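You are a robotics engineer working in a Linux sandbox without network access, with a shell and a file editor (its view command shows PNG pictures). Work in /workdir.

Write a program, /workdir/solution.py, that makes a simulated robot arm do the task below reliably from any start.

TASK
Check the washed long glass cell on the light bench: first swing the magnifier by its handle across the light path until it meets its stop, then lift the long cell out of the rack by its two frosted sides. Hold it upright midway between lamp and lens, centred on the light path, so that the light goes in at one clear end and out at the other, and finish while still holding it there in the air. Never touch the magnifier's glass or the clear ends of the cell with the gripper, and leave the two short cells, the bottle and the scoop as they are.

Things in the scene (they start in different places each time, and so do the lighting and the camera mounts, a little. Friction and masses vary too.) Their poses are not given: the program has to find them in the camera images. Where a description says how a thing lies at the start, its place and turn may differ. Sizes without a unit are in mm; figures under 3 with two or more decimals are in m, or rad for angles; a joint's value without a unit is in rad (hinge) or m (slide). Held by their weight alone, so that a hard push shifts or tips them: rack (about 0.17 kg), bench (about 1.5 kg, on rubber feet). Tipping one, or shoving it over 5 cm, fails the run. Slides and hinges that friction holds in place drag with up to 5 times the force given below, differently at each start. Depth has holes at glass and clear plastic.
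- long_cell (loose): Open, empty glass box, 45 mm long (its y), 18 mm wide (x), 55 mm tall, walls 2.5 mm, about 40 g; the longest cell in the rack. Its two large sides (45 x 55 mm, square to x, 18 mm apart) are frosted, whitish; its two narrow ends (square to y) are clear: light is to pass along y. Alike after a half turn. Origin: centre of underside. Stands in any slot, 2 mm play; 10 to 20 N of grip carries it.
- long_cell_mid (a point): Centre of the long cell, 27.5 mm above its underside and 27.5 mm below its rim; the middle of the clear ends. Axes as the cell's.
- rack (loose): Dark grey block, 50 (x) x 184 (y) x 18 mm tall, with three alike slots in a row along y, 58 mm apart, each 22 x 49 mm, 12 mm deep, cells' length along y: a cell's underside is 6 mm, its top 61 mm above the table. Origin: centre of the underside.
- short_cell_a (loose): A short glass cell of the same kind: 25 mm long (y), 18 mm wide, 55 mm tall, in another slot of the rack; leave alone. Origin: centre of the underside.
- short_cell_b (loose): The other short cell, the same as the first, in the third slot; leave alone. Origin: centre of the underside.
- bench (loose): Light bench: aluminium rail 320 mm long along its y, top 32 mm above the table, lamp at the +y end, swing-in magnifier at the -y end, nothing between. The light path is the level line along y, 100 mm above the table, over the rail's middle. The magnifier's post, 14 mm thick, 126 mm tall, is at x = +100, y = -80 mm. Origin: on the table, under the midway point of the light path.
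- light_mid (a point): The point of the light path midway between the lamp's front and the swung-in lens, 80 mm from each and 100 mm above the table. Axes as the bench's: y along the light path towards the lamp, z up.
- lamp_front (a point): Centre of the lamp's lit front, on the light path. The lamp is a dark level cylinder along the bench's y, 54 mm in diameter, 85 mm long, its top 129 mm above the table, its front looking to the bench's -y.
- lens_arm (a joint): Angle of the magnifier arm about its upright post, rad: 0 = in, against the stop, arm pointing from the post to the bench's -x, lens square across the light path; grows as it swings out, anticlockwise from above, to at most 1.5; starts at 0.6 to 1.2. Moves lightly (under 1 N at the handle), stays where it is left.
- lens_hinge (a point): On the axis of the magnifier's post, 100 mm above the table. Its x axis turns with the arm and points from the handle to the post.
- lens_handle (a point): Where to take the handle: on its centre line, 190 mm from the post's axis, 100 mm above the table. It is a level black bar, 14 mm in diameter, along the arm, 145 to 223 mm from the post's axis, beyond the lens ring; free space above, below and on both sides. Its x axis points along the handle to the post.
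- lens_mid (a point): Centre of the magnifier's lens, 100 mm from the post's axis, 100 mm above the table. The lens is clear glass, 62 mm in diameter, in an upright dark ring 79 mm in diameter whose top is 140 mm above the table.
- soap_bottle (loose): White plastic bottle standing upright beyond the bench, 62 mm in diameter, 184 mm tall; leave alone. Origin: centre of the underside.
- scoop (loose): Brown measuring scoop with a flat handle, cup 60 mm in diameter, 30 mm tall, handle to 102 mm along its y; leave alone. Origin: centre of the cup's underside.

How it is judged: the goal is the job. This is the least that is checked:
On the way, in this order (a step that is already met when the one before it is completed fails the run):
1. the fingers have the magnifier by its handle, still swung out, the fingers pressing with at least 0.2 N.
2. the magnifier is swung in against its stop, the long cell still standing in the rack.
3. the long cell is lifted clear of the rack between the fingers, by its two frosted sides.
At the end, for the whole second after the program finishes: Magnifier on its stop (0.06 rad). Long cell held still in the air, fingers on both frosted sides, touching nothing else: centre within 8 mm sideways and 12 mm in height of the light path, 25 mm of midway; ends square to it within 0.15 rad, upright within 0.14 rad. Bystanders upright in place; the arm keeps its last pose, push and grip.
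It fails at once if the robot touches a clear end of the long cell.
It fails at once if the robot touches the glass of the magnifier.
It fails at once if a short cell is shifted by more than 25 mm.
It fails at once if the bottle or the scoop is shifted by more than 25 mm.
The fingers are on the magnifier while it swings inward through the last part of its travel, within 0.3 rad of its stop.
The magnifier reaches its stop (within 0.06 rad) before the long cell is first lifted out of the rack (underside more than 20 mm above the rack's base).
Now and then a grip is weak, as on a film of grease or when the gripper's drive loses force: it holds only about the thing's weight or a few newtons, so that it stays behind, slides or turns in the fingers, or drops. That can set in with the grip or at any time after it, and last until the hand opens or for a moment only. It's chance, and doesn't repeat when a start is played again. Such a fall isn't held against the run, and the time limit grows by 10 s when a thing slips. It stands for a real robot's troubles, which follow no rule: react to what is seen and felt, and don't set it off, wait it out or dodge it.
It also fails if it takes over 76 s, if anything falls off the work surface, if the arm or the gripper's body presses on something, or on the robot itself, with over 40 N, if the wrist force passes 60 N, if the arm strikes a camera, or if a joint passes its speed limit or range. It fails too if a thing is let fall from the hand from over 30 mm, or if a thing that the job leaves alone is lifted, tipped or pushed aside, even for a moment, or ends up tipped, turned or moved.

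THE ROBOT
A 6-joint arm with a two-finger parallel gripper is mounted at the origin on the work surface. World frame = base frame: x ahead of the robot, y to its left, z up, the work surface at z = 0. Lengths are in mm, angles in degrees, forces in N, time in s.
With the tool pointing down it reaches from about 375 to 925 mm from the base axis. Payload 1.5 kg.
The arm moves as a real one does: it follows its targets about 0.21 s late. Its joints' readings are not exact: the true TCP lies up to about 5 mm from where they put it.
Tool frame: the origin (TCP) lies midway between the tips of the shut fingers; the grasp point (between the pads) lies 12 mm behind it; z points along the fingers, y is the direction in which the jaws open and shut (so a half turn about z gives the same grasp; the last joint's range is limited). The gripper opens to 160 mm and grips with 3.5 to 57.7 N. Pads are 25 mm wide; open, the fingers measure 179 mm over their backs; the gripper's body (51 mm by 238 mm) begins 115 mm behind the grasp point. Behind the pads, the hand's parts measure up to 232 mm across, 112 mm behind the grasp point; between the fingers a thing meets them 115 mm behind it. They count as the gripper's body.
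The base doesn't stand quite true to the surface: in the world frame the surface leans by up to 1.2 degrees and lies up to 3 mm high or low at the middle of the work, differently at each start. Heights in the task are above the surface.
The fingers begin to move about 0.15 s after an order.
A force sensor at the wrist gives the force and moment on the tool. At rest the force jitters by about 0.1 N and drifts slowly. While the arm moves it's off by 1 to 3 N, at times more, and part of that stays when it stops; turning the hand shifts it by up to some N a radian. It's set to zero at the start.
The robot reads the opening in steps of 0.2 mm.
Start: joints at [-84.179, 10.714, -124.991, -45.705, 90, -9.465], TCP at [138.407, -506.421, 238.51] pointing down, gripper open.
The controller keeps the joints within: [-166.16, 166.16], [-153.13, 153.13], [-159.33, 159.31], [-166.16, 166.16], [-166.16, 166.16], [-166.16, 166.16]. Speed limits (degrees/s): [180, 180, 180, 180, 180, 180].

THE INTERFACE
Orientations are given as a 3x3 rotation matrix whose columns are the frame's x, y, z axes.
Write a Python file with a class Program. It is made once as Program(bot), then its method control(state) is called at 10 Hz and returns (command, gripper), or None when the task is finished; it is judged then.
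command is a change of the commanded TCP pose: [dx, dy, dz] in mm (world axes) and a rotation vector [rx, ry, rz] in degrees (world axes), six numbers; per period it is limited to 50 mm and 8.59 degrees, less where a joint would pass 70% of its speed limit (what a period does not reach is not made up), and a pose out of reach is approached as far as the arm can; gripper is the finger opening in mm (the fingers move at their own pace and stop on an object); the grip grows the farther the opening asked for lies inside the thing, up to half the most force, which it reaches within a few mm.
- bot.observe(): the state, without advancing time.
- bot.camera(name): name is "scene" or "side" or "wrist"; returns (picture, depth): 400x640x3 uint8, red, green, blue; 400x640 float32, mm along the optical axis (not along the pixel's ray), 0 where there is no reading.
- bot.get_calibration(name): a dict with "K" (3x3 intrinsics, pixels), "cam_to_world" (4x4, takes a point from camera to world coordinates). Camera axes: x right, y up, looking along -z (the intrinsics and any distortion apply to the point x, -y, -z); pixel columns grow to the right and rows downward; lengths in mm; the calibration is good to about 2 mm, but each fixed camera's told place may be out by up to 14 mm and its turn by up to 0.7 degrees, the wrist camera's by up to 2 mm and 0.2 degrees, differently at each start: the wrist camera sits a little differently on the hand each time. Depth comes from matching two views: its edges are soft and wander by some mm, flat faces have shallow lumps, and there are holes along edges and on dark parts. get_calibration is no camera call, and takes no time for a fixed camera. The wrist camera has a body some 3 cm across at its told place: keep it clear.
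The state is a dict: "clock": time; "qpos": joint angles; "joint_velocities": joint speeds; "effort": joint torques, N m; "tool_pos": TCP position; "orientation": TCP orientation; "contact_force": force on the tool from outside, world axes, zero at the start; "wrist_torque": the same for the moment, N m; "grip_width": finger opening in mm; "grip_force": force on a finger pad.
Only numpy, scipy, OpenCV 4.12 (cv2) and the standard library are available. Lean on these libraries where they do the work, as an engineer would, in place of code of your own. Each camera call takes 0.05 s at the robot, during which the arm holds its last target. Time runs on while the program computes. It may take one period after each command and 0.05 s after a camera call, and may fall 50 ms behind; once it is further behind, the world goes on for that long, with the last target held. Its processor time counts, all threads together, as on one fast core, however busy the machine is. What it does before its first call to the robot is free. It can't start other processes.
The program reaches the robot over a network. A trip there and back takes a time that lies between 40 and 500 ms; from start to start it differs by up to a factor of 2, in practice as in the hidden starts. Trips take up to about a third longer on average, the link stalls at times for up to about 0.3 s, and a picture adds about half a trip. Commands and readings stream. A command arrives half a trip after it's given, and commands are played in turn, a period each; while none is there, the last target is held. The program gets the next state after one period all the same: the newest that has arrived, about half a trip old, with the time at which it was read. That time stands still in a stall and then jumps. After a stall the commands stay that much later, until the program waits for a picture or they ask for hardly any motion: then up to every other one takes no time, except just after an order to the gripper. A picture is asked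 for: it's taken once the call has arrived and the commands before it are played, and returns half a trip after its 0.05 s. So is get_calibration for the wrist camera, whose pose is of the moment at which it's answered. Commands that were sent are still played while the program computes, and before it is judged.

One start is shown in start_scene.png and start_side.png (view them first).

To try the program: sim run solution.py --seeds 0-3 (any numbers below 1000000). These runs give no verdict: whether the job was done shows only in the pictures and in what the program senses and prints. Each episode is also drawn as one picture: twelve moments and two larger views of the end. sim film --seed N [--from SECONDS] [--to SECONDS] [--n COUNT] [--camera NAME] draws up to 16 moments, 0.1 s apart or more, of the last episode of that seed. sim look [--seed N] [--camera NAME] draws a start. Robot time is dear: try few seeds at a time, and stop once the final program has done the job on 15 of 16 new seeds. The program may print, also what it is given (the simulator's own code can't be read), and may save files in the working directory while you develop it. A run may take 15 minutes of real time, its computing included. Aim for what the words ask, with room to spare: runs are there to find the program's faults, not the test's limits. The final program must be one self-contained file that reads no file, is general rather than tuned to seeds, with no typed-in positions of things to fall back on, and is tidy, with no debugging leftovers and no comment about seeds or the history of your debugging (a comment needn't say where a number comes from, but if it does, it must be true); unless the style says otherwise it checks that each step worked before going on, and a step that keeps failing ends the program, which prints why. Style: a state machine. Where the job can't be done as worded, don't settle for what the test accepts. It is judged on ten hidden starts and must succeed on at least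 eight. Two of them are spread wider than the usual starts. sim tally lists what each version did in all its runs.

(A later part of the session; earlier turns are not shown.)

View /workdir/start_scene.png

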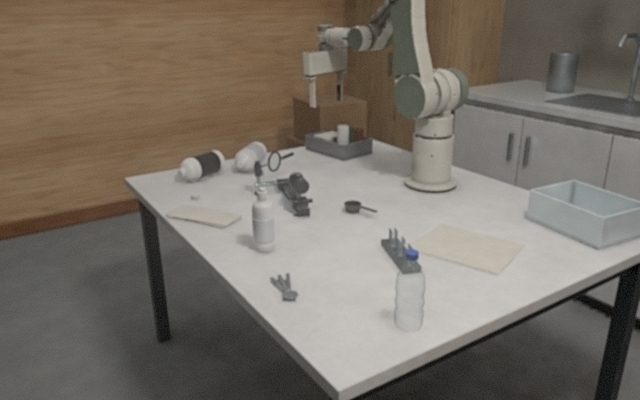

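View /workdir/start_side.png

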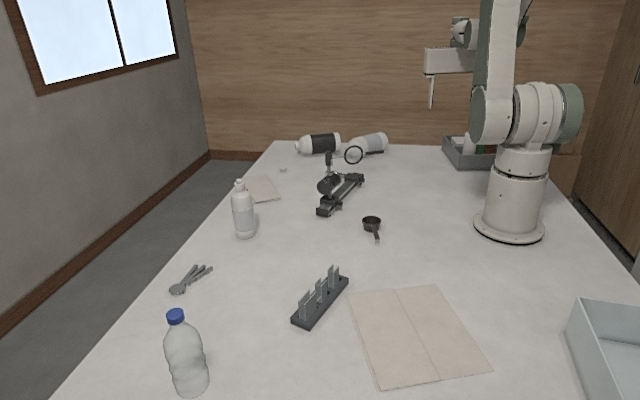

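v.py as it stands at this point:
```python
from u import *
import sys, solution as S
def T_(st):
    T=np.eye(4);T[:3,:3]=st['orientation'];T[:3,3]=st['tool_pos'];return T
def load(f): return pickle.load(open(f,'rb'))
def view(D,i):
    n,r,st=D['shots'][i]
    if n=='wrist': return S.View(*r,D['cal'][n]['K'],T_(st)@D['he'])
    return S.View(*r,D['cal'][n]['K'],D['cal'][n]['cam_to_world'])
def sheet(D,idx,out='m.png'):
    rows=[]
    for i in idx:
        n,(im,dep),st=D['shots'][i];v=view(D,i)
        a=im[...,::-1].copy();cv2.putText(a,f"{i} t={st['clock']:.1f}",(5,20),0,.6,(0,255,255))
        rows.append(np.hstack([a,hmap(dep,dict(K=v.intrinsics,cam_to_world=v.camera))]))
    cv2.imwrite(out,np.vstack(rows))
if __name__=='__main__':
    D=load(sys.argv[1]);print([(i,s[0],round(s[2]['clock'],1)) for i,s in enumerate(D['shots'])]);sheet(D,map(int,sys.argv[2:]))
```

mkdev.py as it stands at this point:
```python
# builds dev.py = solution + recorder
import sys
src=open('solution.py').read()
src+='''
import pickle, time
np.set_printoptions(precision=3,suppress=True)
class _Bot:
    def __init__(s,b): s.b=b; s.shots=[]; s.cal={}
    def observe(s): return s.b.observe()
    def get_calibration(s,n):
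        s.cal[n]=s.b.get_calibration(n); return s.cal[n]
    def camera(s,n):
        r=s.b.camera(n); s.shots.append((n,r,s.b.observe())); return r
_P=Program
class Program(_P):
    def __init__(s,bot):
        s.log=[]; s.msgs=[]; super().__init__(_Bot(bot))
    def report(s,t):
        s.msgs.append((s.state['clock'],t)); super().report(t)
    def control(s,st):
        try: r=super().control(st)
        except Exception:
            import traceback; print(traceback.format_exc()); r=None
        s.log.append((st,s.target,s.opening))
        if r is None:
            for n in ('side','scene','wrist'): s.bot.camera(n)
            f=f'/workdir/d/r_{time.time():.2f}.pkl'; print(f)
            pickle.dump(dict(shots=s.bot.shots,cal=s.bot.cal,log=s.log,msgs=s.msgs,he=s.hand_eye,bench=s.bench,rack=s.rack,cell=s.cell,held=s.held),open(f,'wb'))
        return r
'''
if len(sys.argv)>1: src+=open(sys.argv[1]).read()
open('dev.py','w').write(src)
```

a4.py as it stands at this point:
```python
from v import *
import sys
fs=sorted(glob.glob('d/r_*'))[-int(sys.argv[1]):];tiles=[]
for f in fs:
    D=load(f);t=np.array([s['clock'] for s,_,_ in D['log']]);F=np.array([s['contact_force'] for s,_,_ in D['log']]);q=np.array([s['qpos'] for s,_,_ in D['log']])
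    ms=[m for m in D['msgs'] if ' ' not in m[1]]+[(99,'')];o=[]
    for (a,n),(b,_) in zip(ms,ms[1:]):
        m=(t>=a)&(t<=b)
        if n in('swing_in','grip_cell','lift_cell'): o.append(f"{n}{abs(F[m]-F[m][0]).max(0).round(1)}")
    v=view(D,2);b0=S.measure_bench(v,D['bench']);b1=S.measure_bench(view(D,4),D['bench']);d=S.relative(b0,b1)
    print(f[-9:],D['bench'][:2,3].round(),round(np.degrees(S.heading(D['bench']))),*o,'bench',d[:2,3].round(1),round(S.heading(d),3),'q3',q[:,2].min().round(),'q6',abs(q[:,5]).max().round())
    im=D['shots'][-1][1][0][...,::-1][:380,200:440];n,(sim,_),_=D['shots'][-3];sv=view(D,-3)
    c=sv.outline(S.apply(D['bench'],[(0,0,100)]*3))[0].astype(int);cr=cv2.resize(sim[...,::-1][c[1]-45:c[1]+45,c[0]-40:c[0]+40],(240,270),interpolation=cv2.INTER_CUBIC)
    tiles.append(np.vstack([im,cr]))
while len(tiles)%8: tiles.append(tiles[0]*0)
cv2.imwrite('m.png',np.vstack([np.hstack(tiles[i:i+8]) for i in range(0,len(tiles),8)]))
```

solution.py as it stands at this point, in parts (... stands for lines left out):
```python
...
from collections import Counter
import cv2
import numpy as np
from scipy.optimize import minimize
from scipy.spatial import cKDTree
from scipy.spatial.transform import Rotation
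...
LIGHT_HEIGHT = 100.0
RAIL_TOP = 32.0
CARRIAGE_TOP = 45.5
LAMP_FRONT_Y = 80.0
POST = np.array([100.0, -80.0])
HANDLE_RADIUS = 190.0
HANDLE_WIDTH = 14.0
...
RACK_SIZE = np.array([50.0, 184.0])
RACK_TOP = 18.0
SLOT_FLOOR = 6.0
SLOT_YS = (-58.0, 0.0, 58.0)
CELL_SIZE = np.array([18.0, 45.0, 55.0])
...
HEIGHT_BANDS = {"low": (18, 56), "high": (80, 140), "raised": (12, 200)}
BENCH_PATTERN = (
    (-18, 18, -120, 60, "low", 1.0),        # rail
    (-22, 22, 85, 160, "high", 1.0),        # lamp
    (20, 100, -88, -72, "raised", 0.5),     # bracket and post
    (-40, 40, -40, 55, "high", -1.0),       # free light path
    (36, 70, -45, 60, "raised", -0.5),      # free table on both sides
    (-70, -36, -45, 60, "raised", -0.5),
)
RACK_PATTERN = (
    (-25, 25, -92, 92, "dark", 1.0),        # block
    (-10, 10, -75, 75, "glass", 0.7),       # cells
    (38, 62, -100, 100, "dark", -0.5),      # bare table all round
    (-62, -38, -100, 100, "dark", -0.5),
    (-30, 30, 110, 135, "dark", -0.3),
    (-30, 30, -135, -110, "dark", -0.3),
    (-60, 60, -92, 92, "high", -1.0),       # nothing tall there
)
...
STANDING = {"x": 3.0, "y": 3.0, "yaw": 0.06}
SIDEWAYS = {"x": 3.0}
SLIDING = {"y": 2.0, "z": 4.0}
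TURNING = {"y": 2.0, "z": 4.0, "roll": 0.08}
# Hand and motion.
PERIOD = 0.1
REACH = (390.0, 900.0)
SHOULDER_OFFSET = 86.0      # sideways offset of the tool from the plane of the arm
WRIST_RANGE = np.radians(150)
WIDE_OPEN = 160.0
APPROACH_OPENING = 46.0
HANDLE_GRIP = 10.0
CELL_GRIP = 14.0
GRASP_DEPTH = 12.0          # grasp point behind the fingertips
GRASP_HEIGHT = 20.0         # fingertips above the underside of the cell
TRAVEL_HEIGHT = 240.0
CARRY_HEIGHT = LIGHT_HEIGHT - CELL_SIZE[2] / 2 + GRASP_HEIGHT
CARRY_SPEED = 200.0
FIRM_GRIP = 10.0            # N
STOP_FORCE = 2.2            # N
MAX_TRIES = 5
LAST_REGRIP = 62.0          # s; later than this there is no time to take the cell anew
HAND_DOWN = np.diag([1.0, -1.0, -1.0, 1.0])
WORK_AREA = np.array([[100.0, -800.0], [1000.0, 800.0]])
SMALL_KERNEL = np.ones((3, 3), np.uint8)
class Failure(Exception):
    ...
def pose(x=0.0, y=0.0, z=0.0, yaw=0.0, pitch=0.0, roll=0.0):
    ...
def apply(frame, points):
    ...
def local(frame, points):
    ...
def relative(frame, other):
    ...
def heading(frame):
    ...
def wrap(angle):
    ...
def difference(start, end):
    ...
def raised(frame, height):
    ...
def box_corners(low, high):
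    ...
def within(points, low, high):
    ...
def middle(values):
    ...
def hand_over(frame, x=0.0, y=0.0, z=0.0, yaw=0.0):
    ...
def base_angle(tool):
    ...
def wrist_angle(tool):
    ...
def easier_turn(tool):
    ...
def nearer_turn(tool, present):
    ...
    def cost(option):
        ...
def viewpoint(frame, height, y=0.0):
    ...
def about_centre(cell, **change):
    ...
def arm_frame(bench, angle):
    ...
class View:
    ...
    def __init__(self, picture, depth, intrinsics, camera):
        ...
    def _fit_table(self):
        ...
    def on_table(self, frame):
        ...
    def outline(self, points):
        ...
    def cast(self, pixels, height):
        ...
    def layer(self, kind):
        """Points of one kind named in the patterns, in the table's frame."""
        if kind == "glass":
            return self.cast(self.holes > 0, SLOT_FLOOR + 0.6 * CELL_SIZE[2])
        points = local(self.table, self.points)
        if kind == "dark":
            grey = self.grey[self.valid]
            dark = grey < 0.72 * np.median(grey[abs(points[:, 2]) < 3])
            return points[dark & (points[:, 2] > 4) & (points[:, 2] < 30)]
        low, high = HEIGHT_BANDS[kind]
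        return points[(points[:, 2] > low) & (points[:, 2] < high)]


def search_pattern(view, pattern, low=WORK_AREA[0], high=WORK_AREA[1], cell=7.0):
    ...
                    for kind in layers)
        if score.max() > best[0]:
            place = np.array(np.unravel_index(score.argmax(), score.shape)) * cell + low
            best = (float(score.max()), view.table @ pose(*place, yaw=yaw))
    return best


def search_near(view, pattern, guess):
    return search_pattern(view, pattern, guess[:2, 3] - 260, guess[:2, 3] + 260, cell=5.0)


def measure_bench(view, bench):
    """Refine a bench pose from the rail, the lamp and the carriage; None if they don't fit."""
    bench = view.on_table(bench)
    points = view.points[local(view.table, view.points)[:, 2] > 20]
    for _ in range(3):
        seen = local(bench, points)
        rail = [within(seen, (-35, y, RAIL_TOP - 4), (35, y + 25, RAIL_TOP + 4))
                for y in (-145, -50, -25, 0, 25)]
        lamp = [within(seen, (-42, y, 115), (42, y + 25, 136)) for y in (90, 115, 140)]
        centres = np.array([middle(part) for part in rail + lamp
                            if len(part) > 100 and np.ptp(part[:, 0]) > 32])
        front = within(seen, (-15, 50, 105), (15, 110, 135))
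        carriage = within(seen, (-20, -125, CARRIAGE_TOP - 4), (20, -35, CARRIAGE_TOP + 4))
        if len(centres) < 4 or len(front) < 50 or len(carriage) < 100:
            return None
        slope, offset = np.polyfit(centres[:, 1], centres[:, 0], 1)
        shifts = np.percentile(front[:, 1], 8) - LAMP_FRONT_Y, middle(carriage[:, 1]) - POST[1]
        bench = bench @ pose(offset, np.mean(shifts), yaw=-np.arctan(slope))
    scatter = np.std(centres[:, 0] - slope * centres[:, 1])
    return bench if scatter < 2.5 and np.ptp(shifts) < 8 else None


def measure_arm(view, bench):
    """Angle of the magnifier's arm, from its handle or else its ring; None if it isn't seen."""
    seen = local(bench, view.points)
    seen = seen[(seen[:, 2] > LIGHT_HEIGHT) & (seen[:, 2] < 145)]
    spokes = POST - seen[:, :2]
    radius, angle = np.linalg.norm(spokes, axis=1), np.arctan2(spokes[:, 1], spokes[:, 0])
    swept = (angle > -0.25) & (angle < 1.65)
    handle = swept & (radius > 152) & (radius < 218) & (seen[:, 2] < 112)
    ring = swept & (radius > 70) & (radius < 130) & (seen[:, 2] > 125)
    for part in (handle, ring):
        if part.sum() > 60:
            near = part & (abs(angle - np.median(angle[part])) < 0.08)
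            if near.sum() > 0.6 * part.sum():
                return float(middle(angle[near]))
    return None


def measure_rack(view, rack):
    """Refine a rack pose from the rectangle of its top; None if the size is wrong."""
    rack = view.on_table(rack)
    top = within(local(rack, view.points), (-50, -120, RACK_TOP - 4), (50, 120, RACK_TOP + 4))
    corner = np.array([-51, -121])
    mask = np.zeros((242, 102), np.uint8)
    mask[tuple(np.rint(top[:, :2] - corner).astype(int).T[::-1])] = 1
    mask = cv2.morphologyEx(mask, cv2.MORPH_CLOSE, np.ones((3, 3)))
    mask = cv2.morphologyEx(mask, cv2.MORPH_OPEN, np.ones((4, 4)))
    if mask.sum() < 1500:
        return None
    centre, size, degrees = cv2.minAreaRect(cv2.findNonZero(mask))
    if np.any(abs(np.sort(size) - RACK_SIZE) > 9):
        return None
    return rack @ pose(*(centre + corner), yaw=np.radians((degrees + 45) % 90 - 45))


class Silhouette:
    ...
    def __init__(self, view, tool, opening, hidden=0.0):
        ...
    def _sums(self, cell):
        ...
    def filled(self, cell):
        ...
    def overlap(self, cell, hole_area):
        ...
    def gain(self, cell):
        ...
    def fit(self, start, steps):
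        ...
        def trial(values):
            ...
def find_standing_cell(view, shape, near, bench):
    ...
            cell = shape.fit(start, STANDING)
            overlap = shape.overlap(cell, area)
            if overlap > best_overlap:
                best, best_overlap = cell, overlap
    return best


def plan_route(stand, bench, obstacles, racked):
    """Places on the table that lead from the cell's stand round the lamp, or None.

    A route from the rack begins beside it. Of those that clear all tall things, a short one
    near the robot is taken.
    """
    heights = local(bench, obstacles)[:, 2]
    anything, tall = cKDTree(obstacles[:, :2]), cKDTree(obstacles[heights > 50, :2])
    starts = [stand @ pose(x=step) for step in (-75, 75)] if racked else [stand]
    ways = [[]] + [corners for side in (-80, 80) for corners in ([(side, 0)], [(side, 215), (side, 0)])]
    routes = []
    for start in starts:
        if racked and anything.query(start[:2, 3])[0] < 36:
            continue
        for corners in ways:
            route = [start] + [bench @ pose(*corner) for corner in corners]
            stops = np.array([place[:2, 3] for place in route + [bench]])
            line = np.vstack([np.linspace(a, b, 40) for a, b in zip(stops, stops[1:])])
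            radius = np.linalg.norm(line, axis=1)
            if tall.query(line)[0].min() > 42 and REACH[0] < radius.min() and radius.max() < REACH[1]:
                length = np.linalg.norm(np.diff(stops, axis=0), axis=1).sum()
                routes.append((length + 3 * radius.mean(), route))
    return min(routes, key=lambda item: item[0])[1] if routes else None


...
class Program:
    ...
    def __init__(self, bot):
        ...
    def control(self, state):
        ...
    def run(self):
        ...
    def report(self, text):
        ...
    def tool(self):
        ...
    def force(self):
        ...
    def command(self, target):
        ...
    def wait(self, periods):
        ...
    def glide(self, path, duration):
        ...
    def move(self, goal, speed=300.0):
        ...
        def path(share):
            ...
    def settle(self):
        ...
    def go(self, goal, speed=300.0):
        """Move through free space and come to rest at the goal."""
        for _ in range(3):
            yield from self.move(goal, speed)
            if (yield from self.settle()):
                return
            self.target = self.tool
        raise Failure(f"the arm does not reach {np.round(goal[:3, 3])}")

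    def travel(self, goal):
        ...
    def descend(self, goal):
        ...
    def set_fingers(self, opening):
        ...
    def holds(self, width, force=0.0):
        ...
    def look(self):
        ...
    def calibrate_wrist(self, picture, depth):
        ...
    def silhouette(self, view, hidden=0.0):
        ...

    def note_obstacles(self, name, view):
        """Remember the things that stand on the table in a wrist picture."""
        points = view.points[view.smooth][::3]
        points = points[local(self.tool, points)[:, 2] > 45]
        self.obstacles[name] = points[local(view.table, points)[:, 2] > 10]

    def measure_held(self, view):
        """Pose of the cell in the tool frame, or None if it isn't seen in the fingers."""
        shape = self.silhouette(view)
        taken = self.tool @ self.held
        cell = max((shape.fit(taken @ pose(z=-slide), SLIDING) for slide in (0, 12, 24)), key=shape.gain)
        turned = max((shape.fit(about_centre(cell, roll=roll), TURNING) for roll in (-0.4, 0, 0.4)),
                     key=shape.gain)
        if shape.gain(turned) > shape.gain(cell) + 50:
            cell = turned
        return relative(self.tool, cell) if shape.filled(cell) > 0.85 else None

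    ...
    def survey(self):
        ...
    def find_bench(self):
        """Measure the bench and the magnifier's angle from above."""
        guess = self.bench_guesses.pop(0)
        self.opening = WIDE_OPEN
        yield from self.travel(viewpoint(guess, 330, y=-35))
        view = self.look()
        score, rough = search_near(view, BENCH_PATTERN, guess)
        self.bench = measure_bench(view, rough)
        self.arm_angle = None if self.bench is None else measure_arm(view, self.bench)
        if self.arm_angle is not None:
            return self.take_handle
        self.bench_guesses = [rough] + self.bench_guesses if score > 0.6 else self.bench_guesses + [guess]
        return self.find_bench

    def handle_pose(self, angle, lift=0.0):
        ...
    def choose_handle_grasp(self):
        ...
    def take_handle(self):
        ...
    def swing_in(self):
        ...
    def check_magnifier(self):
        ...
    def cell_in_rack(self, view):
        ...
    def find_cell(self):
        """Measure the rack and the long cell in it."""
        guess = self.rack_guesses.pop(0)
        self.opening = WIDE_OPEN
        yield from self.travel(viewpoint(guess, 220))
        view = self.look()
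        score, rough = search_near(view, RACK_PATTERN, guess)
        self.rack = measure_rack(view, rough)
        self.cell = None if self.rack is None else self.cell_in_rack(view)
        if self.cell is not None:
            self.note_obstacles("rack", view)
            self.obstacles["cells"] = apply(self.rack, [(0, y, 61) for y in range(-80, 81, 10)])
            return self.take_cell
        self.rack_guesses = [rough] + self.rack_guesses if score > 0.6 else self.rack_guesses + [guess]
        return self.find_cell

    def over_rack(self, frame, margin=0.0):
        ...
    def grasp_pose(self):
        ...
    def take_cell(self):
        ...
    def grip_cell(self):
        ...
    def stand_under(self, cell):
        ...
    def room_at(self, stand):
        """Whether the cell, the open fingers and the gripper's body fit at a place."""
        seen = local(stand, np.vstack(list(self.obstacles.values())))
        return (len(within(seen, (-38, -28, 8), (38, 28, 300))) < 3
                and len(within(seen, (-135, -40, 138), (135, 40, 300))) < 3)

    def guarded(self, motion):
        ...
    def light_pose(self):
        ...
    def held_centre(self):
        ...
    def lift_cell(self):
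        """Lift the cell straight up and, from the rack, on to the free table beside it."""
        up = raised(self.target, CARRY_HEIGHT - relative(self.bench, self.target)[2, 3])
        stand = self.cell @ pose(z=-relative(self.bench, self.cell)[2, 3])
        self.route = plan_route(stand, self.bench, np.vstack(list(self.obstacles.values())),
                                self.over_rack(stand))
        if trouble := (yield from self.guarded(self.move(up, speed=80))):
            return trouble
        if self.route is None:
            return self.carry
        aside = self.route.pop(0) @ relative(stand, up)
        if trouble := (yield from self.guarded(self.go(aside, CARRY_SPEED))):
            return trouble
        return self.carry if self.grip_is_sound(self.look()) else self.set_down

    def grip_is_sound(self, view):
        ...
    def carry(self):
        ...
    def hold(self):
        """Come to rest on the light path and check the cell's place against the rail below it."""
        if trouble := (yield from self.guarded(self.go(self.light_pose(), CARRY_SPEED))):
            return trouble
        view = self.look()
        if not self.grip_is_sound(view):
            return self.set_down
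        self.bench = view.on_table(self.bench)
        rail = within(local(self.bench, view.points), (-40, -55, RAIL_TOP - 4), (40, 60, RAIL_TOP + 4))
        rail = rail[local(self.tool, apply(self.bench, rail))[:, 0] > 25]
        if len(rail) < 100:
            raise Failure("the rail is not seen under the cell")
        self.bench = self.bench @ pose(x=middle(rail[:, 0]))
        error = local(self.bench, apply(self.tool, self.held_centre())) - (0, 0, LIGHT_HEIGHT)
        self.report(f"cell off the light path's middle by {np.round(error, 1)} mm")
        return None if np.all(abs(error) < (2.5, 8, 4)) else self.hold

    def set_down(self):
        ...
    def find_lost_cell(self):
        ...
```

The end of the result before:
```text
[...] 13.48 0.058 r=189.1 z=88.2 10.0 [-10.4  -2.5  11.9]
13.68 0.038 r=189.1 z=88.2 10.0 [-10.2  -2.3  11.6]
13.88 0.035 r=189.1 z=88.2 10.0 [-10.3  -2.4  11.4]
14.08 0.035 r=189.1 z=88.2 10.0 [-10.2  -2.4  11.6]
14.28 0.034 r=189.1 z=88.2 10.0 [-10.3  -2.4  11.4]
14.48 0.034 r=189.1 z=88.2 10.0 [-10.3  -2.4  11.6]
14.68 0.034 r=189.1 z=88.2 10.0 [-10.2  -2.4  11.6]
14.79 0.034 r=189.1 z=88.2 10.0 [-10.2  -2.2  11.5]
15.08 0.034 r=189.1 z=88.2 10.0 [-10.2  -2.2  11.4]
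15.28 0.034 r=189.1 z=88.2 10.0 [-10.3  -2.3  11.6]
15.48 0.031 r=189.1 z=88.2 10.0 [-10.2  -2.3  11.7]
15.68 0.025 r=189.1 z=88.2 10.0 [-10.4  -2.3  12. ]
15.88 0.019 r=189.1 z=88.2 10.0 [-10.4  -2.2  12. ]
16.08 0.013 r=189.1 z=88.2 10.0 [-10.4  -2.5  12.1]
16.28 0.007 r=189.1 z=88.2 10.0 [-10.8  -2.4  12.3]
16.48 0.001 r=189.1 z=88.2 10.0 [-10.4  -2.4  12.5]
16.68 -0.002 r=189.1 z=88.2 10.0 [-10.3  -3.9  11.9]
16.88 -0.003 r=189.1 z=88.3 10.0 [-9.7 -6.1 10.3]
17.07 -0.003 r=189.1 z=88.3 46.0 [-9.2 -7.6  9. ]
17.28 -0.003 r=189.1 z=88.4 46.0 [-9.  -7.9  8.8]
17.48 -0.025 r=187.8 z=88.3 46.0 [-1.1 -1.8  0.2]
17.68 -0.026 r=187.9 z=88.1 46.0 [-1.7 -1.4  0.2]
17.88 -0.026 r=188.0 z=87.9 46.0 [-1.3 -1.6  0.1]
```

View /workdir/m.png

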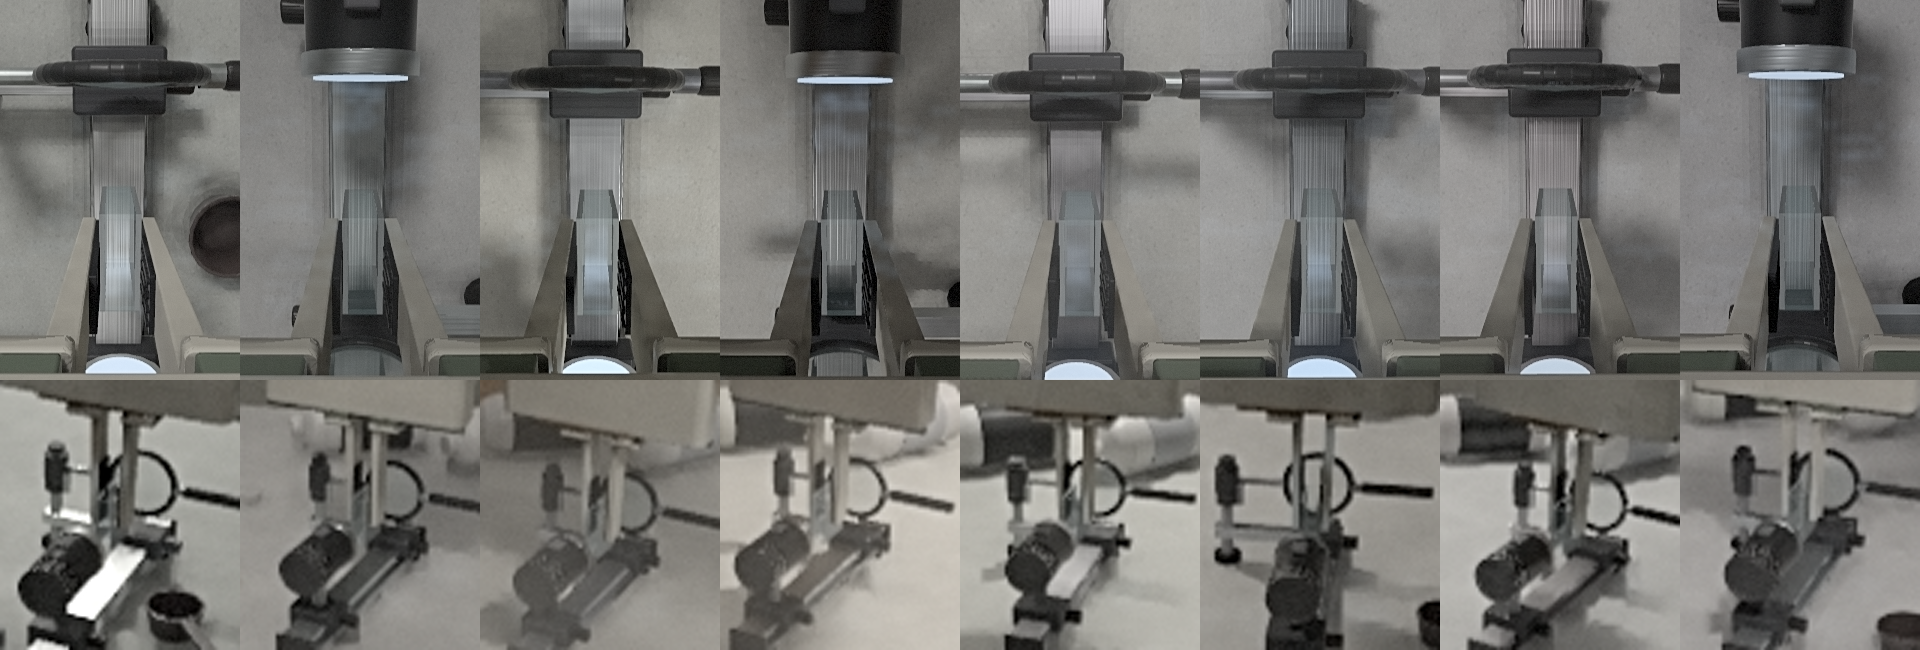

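```bash
cd /workdir; python3 - <<'E'
s=open('solution.py').read()
def rep(a,b):
    global s
    assert s.count(a)==1,a
    s=s.replace(a,b)
rep("HANDLE_GRIP = 10.0","HANDLE_GRIP = 13.3          # light, so that the handle can slide a little instead of binding")
s=s.replace('"dark"','"block"')
rep('''            return points[dark & (points[:, 2] > 4) & (points[:, 2] < 30)]''','''            return points[(points[:, 2] > np.where(dark, 4, 13)) & (points[:, 2] < 26)]''')
rep('''    for _ in range(3):
        seen = local(bench, points)
        rail = [within(seen, (-35, y, RAIL_TOP - 4), (35, y + 25, RAIL_TOP + 4))''','''    for window in (35, 28, 25, 25):
        seen = local(bench, points)
        rail = [within(seen, (-window, y, RAIL_TOP - 4), (window, y + 25, RAIL_TOP + 4))''')
rep("(-40, -55, RAIL_TOP - 4), (40, 60, RAIL_TOP + 4))","(-27, -55, RAIL_TOP - 4), (27, 60, RAIL_TOP + 4))")
rep('''"""Refine a rack pose from the rectangle of its top; None if the size is wrong."""''','''"""Refine a rack pose from the rectangle of its top, provided that has the right size."""''')
rep('''    if mask.sum() < 1500:
        return None''','''    if mask.sum() < 1500:
        return rack''')
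rep('''> 9):
        return None''','''> 9):
        return rack''')
rep("self.cell = None if self.rack is None else self.cell_in_rack(view)","self.cell = self.cell_in_rack(view) if score > 0.5 else None")
a=s.index('def plan_route');b=s.index('        for corners in ways:')
s=s[:a]+'''def plan_route(starts, bench, obstacles):
    """Places on the table that lead from one of the starts round the lamp, or None.

    Of the routes that clear all tall things, a short one near the robot is taken.
    """
    tall = cKDTree(obstacles[local(bench, obstacles)[:, 2] > 50, :2])
    ways = [[]] + [corners for side in (-80, 80) for corners in ([(side, 0)], [(side, 215), (side, 0)])]
    routes = []
    for start in starts:
'''+s[b:]
rep('''        self.route = plan_route(stand, self.bench, np.vstack(list(self.obstacles.values())),
                                self.over_rack(stand))
''','''        starts = [stand]
        if self.over_rack(stand):
            starts = filter(self.room_at, (stand @ pose(x=step) for step in (-75, 75)))
        self.route = plan_route(starts, self.bench, self.obstacle_points)
''')
rep("local(stand, np.vstack(list(self.obstacles.values())))","local(stand, self.obstacle_points)")
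rep('''    def measure_held(''','''    @property
    def obstacle_points(self):
        return np.vstack(list(self.obstacles.values()))

    def measure_held(''')
open('solution.py','w').write(s)
E
cat > a5.py <<'E'
from v import *
from multiprocessing import Pool
def one(f):
    D=load(f);o=f[-9:]
    for i in (0,1):
        v=view(D,i)
        for pat,T in((S.BENCH_PATTERN,D['bench']),(S.RACK_PATTERN,D['rack'])):
            sc,P=S.search_pattern(v,pat);e=np.linalg.norm((P-T)[:2,3])
            lay=v.layer;v.layer=lambda k:(lambda p:p[np.linalg.norm(p[:,:2]-T[:2,3],axis=1)>(110 if pat is S.RACK_PATTERN else 190)])(lay(k))
            s2,_=S.search_pattern(v,pat);del v.layer
            o+=f' | {sc:.2f} e{e:3.0f} 2nd {s2:.2f}'
    v=view(D,2);sb,P=S.search_near(v,S.BENCH_PATTERN,D['bench']);b=S.measure_bench(v,P)
    v=view(D,5);sr,P=S.search_near(v,S.RACK_PATTERN,D['rack']);r=S.measure_rack(v,P)
    class B(S.Program):
        def __init__(s): pass
    p=B();p.state=D['shots'][5][2];p.rack=P;c1=p.cell_in_rack(v);p.rack=r;c2=p.cell_in_rack(v)
    return o+f' || {sb:.2f} {np.linalg.norm((b-D["bench"])[:2,3]):.1f} {sr:.2f} {None if c1 is None else np.linalg.norm((c1-c2)[:2,3]).round(1)}'
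fs=sorted(glob.glob('d/r_*'));print('\n'.join(Pool(4).map(one,fs[:8]+fs[13:])))
D=load(fs[-1]);print([(round(s['clock'],1),s['tool_pos'].round(1)) for s,_,_ in D['log'][:4]],[s[2]['tool_pos'] for s in D['shots'][:2]])
E
OMP_NUM_THREADS=1 python3 a5.py
```

```text
27.29.pkl | 0.97 e  5 2nd 0.55 | 0.79 e  5 2nd 0.46 | 0.67 e 14 2nd 0.53 | 0.75 e  5 2nd 0.49 || 0.99 3.3 0.85 0.2
27.68.pkl | 0.67 e 17 2nd 0.48 | 0.76 e  7 2nd 0.55 | 0.83 e  5 2nd 0.47 | 0.54 e 37 2nd 0.45 || 0.98 1.8 0.87 0.0
95.89.pkl | 0.97 e 15 2nd 0.55 | 0.72 e  7 2nd 0.48 | 0.56 e414 2nd 0.56 | 0.75 e  9 2nd 0.42 || 1.00 0.7 0.91 0.0
98.14.pkl | 0.96 e 21 2nd 0.55 | 0.74 e 20 2nd 0.47 | 0.86 e  4 2nd 0.50 | 0.60 e 34 2nd 0.44 || 1.00 1.5 0.87 0.5
98.67.pkl | 0.69 e 15 2nd 0.53 | 0.78 e 12 2nd 0.45 | 0.95 e  8 2nd 0.50 | 0.78 e 17 2nd 0.43 || 0.98 1.2 0.89 0.3
99.09.pkl | 0.88 e  9 2nd 0.49 | 0.99 e  0 2nd 0.43 | 0.83 e 24 2nd 0.49 | 0.72 e 22 2nd 0.44 || 0.97 1.8 0.83 0.1
17.03.pkl | 0.84 e  9 2nd 0.47 | 0.97 e 10 2nd 0.43 | 0.91 e 11 2nd 0.57 | 0.68 e 38 2nd 0.43 || 1.00 1.1 0.92 0.2
20.96.pkl | 0.85 e 10 2nd 0.53 | 0.73 e 16 2nd 0.48 | 0.95 e 32 2nd 0.58 | 0.72 e 15 2nd 0.44 || 1.00 10.4 0.85 0.2
56.18.pkl | 0.79 e 12 2nd 0.52 | 0.73 e 10 2nd 0.45 | 0.95 e  2 2nd 0.56 | 0.70 e 14 2nd 0.44 || 0.96 1.7 0.86 0.2
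56.28.pkl | 0.88 e  9 2nd 0.42 | 1.00 e 11 2nd 0.50 | 0.86 e 11 2nd 0.44 | 0.74 e  4 2nd 0.45 || 0.99 0.3 0.87 0.1
56.48.pkl | 0.91 e 18 2nd 0.53 | 0.75 e 13 2nd 0.43 | 0.84 e 18 2nd 0.49 | 0.73 e 15 2nd 0.48 || 1.00 1.8 0.87 0.1
57.55.pkl | 0.99 e 19 2nd 0.41 | 0.80 e 20 2nd 0.41 | 0.69 e 21 2nd 0.61 | 0.75 e 20 2nd 0.44 || 0.99 3.0 0.84 0.5
81.33.pkl | 0.77 e 11 2nd 0.52 | 0.79 e 13 2nd 0.41 | 0.85 e  4 2nd 0.59 | 0.67 e 18 2nd 0.46 || 0.99 1.8 0.88 0.2
81.84.pkl | 0.76 e 20 2nd 0.49 | 0.88 e 13 2nd 0.46 | 0.80 e  9 2nd 0.36 | 0.79 e 14 2nd 0.43 || 0.99 0.9 0.84 0.1
83.44.pkl | 0.89 e  6 2nd 0.40 | 0.74 e 10 2nd 0.45 | 0.79 e 16 2nd 0.48 | 0.72 e  7 2nd 0.43 || 0.98 1.6 0.86 0.2
84.06.pkl | 0.82 e 15 2nd 0.51 | 0.86 e  4 2nd 0.47 | 0.94 e 19 2nd 0.44 | 0.74 e 28 2nd 0.47 || 1.00 1.9 0.90 0.3
[(0.0, array([ 137.9, -500.5,  233.7])), (1.8, array([ 137.9, -500.5,  233.7])), (1.9, array([ 137.9, -500.5,  233.7])), (2.0, array([ 137.9, -500.5,  233.7]))] [array([ 137.888, -500.526,  233.659]), array([ 137.89 , -500.527,  233.722])]
```

```bash
cd /workdir; python3 - <<'E'
s=open('solution.py').read()
def rep(a,b):
    global s
    assert s.count(a)==1,a
    s=s.replace(a,b)
rep('''        self.bench_guesses = [rough] + self.bench_guesses if score > 0.6 else self.bench_guesses + [guess]
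''','''        requeue(self.bench_guesses, guess, rough, score)
''')
rep('''        self.rack_guesses = [rough] + self.rack_guesses if score > 0.6 else self.rack_guesses + [guess]
''','''        requeue(self.rack_guesses, guess, rough, score)
''')
rep('''def measure_bench(''','''def requeue(guesses, guess, seen, score):
    """After a failed measurement: go next to a likely sighting off centre, else to the other guesses."""
    if score > 0.6 and np.linalg.norm(seen[:2, 3] - guess[:2, 3]) > 45:
        guesses.insert(0, seen)
    else:
        guesses.append(guess)


def measure_bench(''')
rep('''def search_near(view, pattern, guess):
''','''def search_near(view, pattern, guess):
    """The same search on a finer grid around a guess."""
''')
open('solution.py','w').write(s)
E
cat > inj2.py <<'E'

_Q=Program
class Program(_Q):
    def __init__(s,bot):
        super().__init__(bot); s.n=0; s.cur=''; s.weak=False; s.used=False
    def report(s,t):
        if ' ' not in t: s.cur=t; s.n=0
        super().report(t)
    def choose_handle_grasp(s):
        super().choose_handle_grasp()
        if FLIP: s.handle_turn=np.pi
    def control(s,st):
        s.n+=1
        if not s.used and s.cur==WHEN[0] and s.n>=WHEN[1]: s.used=s.weak=True; print('INJECT')
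        if s.opening>30: s.weak=False
        if s.cur=='swing_in' and s.n==3: print('handle grip',st['grip_force'],st['grip_width'])
        r=super().control(dict(st,grip_force=1.0) if s.weak else st)
        return r
E
mk(){ (echo "FLIP=$1;WHEN=$2"; cat inj2.py) > inj_.py; python3 mkdev.py inj_.py; cp dev.py $3; }
mk True "('carry',9)" f1.py; mk False "('lift_cell',3)" f2.py
sim run f1.py --seeds 1; sim run f2.py --seeds 17; python3 a4.py 2
```

```text
seed 1: ran (51.46 s, 2.32 s of it while the program computed)
  peaks (forces smoothed over 0.04 s; joint_speed as a share of its limit): {'wrist_N': 30.28, 'joint_speed': 0.44}
  printed:
      0.0 s  survey
      1.7 s  find_bench
      6.2 s  take_handle
     11.9 s  the fingers have no hold on the handle
     12.4 s  take_handle
     16.5 s  swing_in
    handle grip 13.574309796094894 13.674
     21.2 s  force on the stop 4.9 N
     21.8 s  check_magnifier
     26.7 s  magnifier at -0.001 rad
     26.7 s  find_cell
     29.3 s  take_cell
     34.3 s  grip_cell
     35.1 s  the grip on the cell is not firm
     35.6 s  grip_cell
     36.4 s  lift_cell
     38.5 s  cell has moved 2.5 mm and 0.00 rad in a grip of 29 N
     38.5 s  carry
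     38.8 s  the grip has gone weak
     38.8 s  set_down
     41.8 s  the hand met something on its way down
     42.9 s  take_cell
     43.9 s  find_lost_cell
     49.6 s  giving up: there is no room for the hand where the cell now stands
    /workdir/d/r_1799224114.67.pkl
seed 1 drawn, picture: /workdir/pics/film_28_1.png
1 run
seed 17: ran (43.23 s, 2.22 s of it while the program computed)
  peaks (forces smoothed over 0.04 s; joint_speed as a share of its limit): {'wrist_N': 15.63, 'joint_speed': 0.55}
  printed:
      0.0 s  survey
      1.8 s  find_bench
      6.1 s  take_handle
     10.6 s  swing_in
    handle grip 13.83336916565895 13.674
     16.7 s  force on the stop 5.8 N
     17.3 s  check_magnifier
     19.9 s  magnifier at 0.003 rad
     19.9 s  find_cell
     22.4 s  take_cell
     27.3 s  grip_cell
     28.1 s  lift_cell
    INJECT
     29.5 s  the grip has gone weak
     29.5 s  set_down
     32.3 s  take_cell
     34.9 s  grip_cell
     35.7 s  lift_cell
     37.4 s  cell has moved 1.8 mm and 0.00 rad in a grip of 29 N
     37.4 s  carry
     39.9 s  hold
     41.3 s  cell has moved 1.7 mm and 0.00 rad in a grip of 29 N
     41.3 s  cell off the light path's middle by [ 1.3  0.3 -0.5] mm
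     41.3 s  done: the long cell is held in the light path
    /workdir/d/r_1799224141.56.pkl
seed 17 drawn, picture: /workdir/pics/film_29_17.png
1 run
Traceback (most recent call last):
  File "/workdir/a4.py", line 10, in <module>
    v=view(D,2);b0=S.measure_bench(v,D['bench']);b1=S.measure_bench(view(D,4),D['bench']);d=S.relative(b0,b1)
                                                                                            ~~~~~~~~~~^^^^^^^
  File "/workdir/solution.py", line 104, in relative
    return np.linalg.solve(frame, other)
           ~~~~~~~~~~~~~~~^^^^^^^^^^^^^^
numpy._core._exceptions._UFuncInputCastingError: Cannot cast ufunc 'solve' input 1 from dtype('O') to dtype('float64') with casting rule 'same_kind'
```

```bash
cd /workdir; python3 v.py d/r_1799224114.67.pkl 8 9 10 11; python3 - <<'E'
from v import *
D=load('d/r_1799224114.67.pkl')
for st,tg,op in D['log']:
    if 11<st['clock']<12 or 34.5<st['clock']<35.3 or 38<st['clock']<44:
      print(f"{st['clock']:.2f}",st['tool_pos'].round(1),tg[:3,3].round(1),op,round(st['grip_width'],1),round(st['grip_force'],1),st['contact_force'].round(1))
print(D['rack'][:3,3],D['cell'][:3,3],D['held'])
E
sim film --seed 1 --from 38 --to 44 --n 12 --camera side
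```

View /workdir/m.png

```text
[(0, 'side', 0.1), (1, 'scene', 1.0), (2, 'wrist', 6.2), (3, 'wrist', 9.7), (4, 'wrist', 14.2), (5, 'wrist', 26.7), (6, 'wrist', 29.3), (7, 'wrist', 32.7), (8, 'wrist', 38.5), (9, 'wrist', 39.0), (10, 'wrist', 43.9), (11, 'wrist', 46.7), (12, 'wrist', 48.1), (13, 'wrist', 49.6), (14, 'side', 49.8), (15, 'scene', 50.0), (16, 'wrist', 50.1)]
11.07 [ 564.8 -240.    91.2] [ 565.3 -240.3   87.8] 46.0 46.0 0.0 [-4.  -0.5 -0.3]
11.16 [ 565.  -240.2   89. ] [ 565.3 -240.3   87.8] 46.0 46.0 0.0 [-3.5 -0.7 -0.6]
11.27 [ 565.7 -240.5   88.8] [ 565.3 -240.3   87.8] 46.0 46.0 0.0 [-3.5 -0.8  0. ]
11.37 [ 565.8 -240.6   88.7] [ 565.3 -240.3   87.8] 13.3 46.0 0.0 [-3.4 -0.7  0.1]
11.47 [ 565.6 -240.5   88.4] [ 565.3 -240.3   87.8] 13.3 46.0 0.0 [-3.4 -0.8 -0. ]
11.57 [ 565.5 -240.4   88.2] [ 565.3 -240.3   87.8] 13.3 46.0 0.0 [-3.5 -0.8 -0.1]
11.67 [ 565.5 -240.4   88. ] [ 565.3 -240.3   87.8] 13.3 37.8 0.0 [-3.5 -0.9 -0.1]
11.77 [ 565.4 -240.4   87.9] [ 565.3 -240.3   87.8] 13.3 19.7 0.0 [-3.4 -0.8  0.1]
11.87 [ 565.3 -240.3   87.8] [ 565.3 -240.3   87.8] 46.0 14.2 0.4 [-4.4 -0.3  0.9]
11.97 [ 565.3 -240.3   87.8] [ 565.3 -240.3   87.8] 46.0 13.7 13.2 [-3.9 -0.6  0.8]
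34.59 [498.6 383.4  26.6] [498.5 383.4  26.4] 14.0 37.8 0.0 [-2.9  8.1  0.3]
34.69 [498.6 383.4  26.5] [498.5 383.4  26.4] 14.0 19.9 0.0 [-3.   8.2  0.3]
34.79 [498.6 383.4  26.5] [498.5 383.4  26.4] 14.0 17.8 28.8 [-3.   8.1  0.5]
34.89 [498.7 383.4  26.5] [498.5 383.4  26.4] 14.0 18.0 21.6 [-2.9  8.   0.4]
34.98 [498.6 383.4  26.5] [498.5 383.4  26.4] 14.0 18.0 2.1 [-2.9  8.2  0.4]
35.09 [498.6 383.4  26.5] [498.5 383.4  26.4] 46.0 18.0 1.9 [-2.9  8.2  0.4]
35.19 [498.6 383.4  26.5] [498.5 383.4  26.4] 46.0 18.0 1.9 [-2.9  8.2  0.3]
35.29 [498.6 383.4  26.5] [498.5 383.4  26.4] 46.0 18.0 1.9 [-2.9  8.2  0.3]
38.09 [433.3 405.2  93.2] [427.3 406.7  93.4] 14.0 17.8 28.8 [-4.2  8.5 -0.5]
38.19 [429.6 406.4  93.5] [427.3 406.7  93.4] 14.0 17.8 28.8 [-3.1  8.5 -0.6]
38.29 [428.7 406.6  93.5] [427.3 406.7  93.4] 14.0 17.8 28.8 [-2.5  8.1 -0.3]
38.39 [428.2 406.5  93.4] [427.6 404.2  93.4] 14.0 17.8 28.8 [-2.7  8.  -0.2]
38.74 [427.5 406.6  93.4] [428.6 396.9  93.4] 14.0 17.8 28.8 [-2.7  8.1 -0.2]
38.84 [427.4 406.6  93.4] [428.6 396.9  91.7] 14.0 18.0 4.5 [-2.6  8.2 -0.2]
39.17 [428.1 398.   93.3] [428.5 396.9  87. ] 14.0 17.8 28.9 [-2.9  8.3 -0.1]
39.27 [428.6 397.5  93.5] [428.4 396.9  80.1] 14.0 17.8 28.9 [-3.   8.4 -0.3]
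39.38 [429.2 397.7  93.4] [428.2 396.8  71.6] 14.0 17.8 28.9 [-3.   8.6  0.4]
39.48 [429.3 397.6  90.3] [428.1 396.8  62. ] 14.0 17.8 28.8 [-3.   8.7  0.1]
39.58 [428.8 397.3  84.3] [427.9 396.8  52.1] 14.0 17.8 28.8 [-3.   8.1 -0.2]
39.67 [428.6 397.   76.5] [427.7 396.8  42.6] 14.0 17.8 28.8 [-3.1  8.4  0.1]
39.77 [428.3 396.7  67.6] [427.6 396.8  34. ] 14.0 17.8 28.8 [-3.1  8.6  0.4]
39.85 [428.4 396.6  60.9] [427.4 396.8  27.1] 14.0 17.8 28.9 [-3.6  8.3  0. ]
39.98 [428.3 396.4  49.3] [427.4 396.8  22.5] 14.0 17.8 28.9 [-2.9  7.7 -0.3]
40.08 [427.7 395.8  40.2] [427.3 396.8  20.8] 14.0 17.8 28.9 [-3.3  8.  -1.2]
40.17 [427.4 396.1  34.3] [427.3 396.8  20.8] 14.0 17.8 28.8 [-3.1  8.8 -0.1]
40.27 [427.3 396.3  28.9] [427.3 396.8  20.8] 14.0 17.8 28.9 [-2.7  8.4 -0.2]
40.38 [430.8 398.3  27.9] [427.3 396.8  20.8] 14.0 17.8 28.9 [-5.1  6.3 20.1]
40.48 [432.4 399.6  27.6] [427.3 396.8  20.8] 14.0 17.8 28.9 [-6.8  4.8 25.7]
40.58 [433.1 400.1  27.5] [427.3 396.8  20.8] 14.0 17.8 28.9 [-7.5  4.3 28. ]
40.67 [433.3 400.2  27.5] [427.3 396.8  20.8] 14.0 17.8 28.9 [-8.1  3.6 29.6]
40.77 [433.4 400.3  27.5] [427.3 396.8  20.8] 14.0 17.8 28.9 [-7.7  4.1 28.9]
40.88 [433.4 400.3  27.5] [427.3 396.8  20.8] 14.0 17.8 28.9 [-8.   3.7 29.6]
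40.98 [433.4 400.3  27.5] [427.3 396.8  20.8] 14.0 17.8 28.9 [-8.   3.7 29.8]
41.08 [433.4 400.3  27.5] [427.3 396.8  20.8] 14.0 17.8 28.9 [-8.2  3.6 29.8]
41.17 [433.4 400.3  27.5] [427.3 396.8  20.8] 14.0 17.8 28.9 [-8.1  3.6 29.7]
41.27 [433.4 400.3  27.5] [427.3 396.8  20.8] 14.0 17.8 28.9 [-8.1  3.5 29.8]
41.38 [433.4 400.3  27.5] [427.3 396.8  20.8] 14.0 17.8 28.9 [-8.1  3.6 29.8]
41.48 [433.4 400.3  27.5] [427.3 396.8  20.8] 14.0 17.8 28.9 [-8.2  3.5 29.8]
41.58 [433.4 400.3  27.5] [427.3 396.8  20.8] 14.0 17.8 28.9 [-8.2  3.7 29.8]
41.67 [433.4 400.3  27.5] [427.3 396.8  20.8] 14.0 17.8 28.9 [-8.1  3.6 29.8]
41.77 [433.4 400.3  27.5] [427.3 396.8  20.8] 46.0 17.8 28.9 [-8.1  3.7 29.7]
41.88 [433.4 400.3  27.5] [427.3 396.8  20.8] 46.0 17.8 28.9 [-8.   3.6 29.8]
41.98 [433.4 400.3  27.5] [427.3 396.8  20.8] 46.0 17.8 28.9 [-8.1  3.6 29.8]
42.08 [432.3 400.   26.3] [427.3 396.8  20.8] 46.0 19.4 0.0 [-2.3  9.2  2. ]
42.17 [427.6 396.7  20.9] [427.3 396.8  20.8] 46.0 35.1 0.0 [-3.6  7.9 -1.1]
42.27 [427.9 396.8  21. ] [427.3 396.8  20.8] 46.0 44.7 0.0 [-2.8  7.9  0.2]
42.38 [428.1 397.   21.2] [427.3 396.8  27. ] 46.0 45.8 0.0 [-2.8  8.5  0.6]
42.48 [427.7 396.8  20.8] [427.3 396.8  41.9] 46.0 46.0 0.0 [-3.1  8.1 -0.3]
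42.58 [427.9 397.1  21.2] [427.3 396.8  59.7] 46.0 46.0 0.0 [-2.8  8.5  0.4]
42.67 [427.3 396.7  21.4] [427.3 396.8  74.6] 46.0 46.0 0.0 [-3.2  8.3 -0.7]
42.77 [426.7 396.2  27. ] [427.3 396.8  80.8] 46.0 46.0 0.0 [-3.   7.9 -1.2]
42.88 [427.1 396.6  40. ] [427.2 396.3  84.7] 46.0 46.0 0.0 [-2.7  8.1 -0.8]
42.98 [428.1 397.3  56.3] [426.9 395.5  91.8] 46.0 46.0 0.0 [-2.9  7.8  0.3]
43.08 [429.  398.   70.7] [426.7 395.   95.7] 46.0 46.0 0.0 [-2.9  7.5  1. ]
43.17 [428.3 397.5  78.8] [426.7 395.   95.7] 46.0 46.0 0.0 [-3.   8.8  0.7]
43.27 [426.9 396.4  83.5] [426.7 395.   95.7] 46.0 46.0 0.0 [-2.8  7.9 -0.4]
43.38 [426.4 396.2  89.2] [426.7 395.   95.7] 46.0 46.0 0.0 [-3.2  8.1  0.8]
43.48 [426.6 396.1  93.6] [426.7 395.   95.7] 46.0 46.0 0.0 [-3.   8.6  0.8]
43.58 [426.4 395.5  94.7] [426.7 395.   95.7] 46.0 46.0 0.0 [-3.   8.2  0.1]
43.67 [426.4 395.1  94.9] [426.7 395.  101.5] 46.0 46.0 0.0 [-2.9  8.2 -0. ]
43.98 [426.6 394.9  95.4] [426.7 395.  116.4] 46.0 46.0 0.0 [-2.8  8.3 -0.1]
[515.646 439.791   0.082] [517.459 448.447  32.093] [[ 0.     1.     0.    -1.851]
 [ 1.    -0.     0.    -0.054]
 [ 0.     0.    -1.    19.128]
 [ 0.     0.     0.     1.   ]]
picture: /workdir/pics/part_0_1.png
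```

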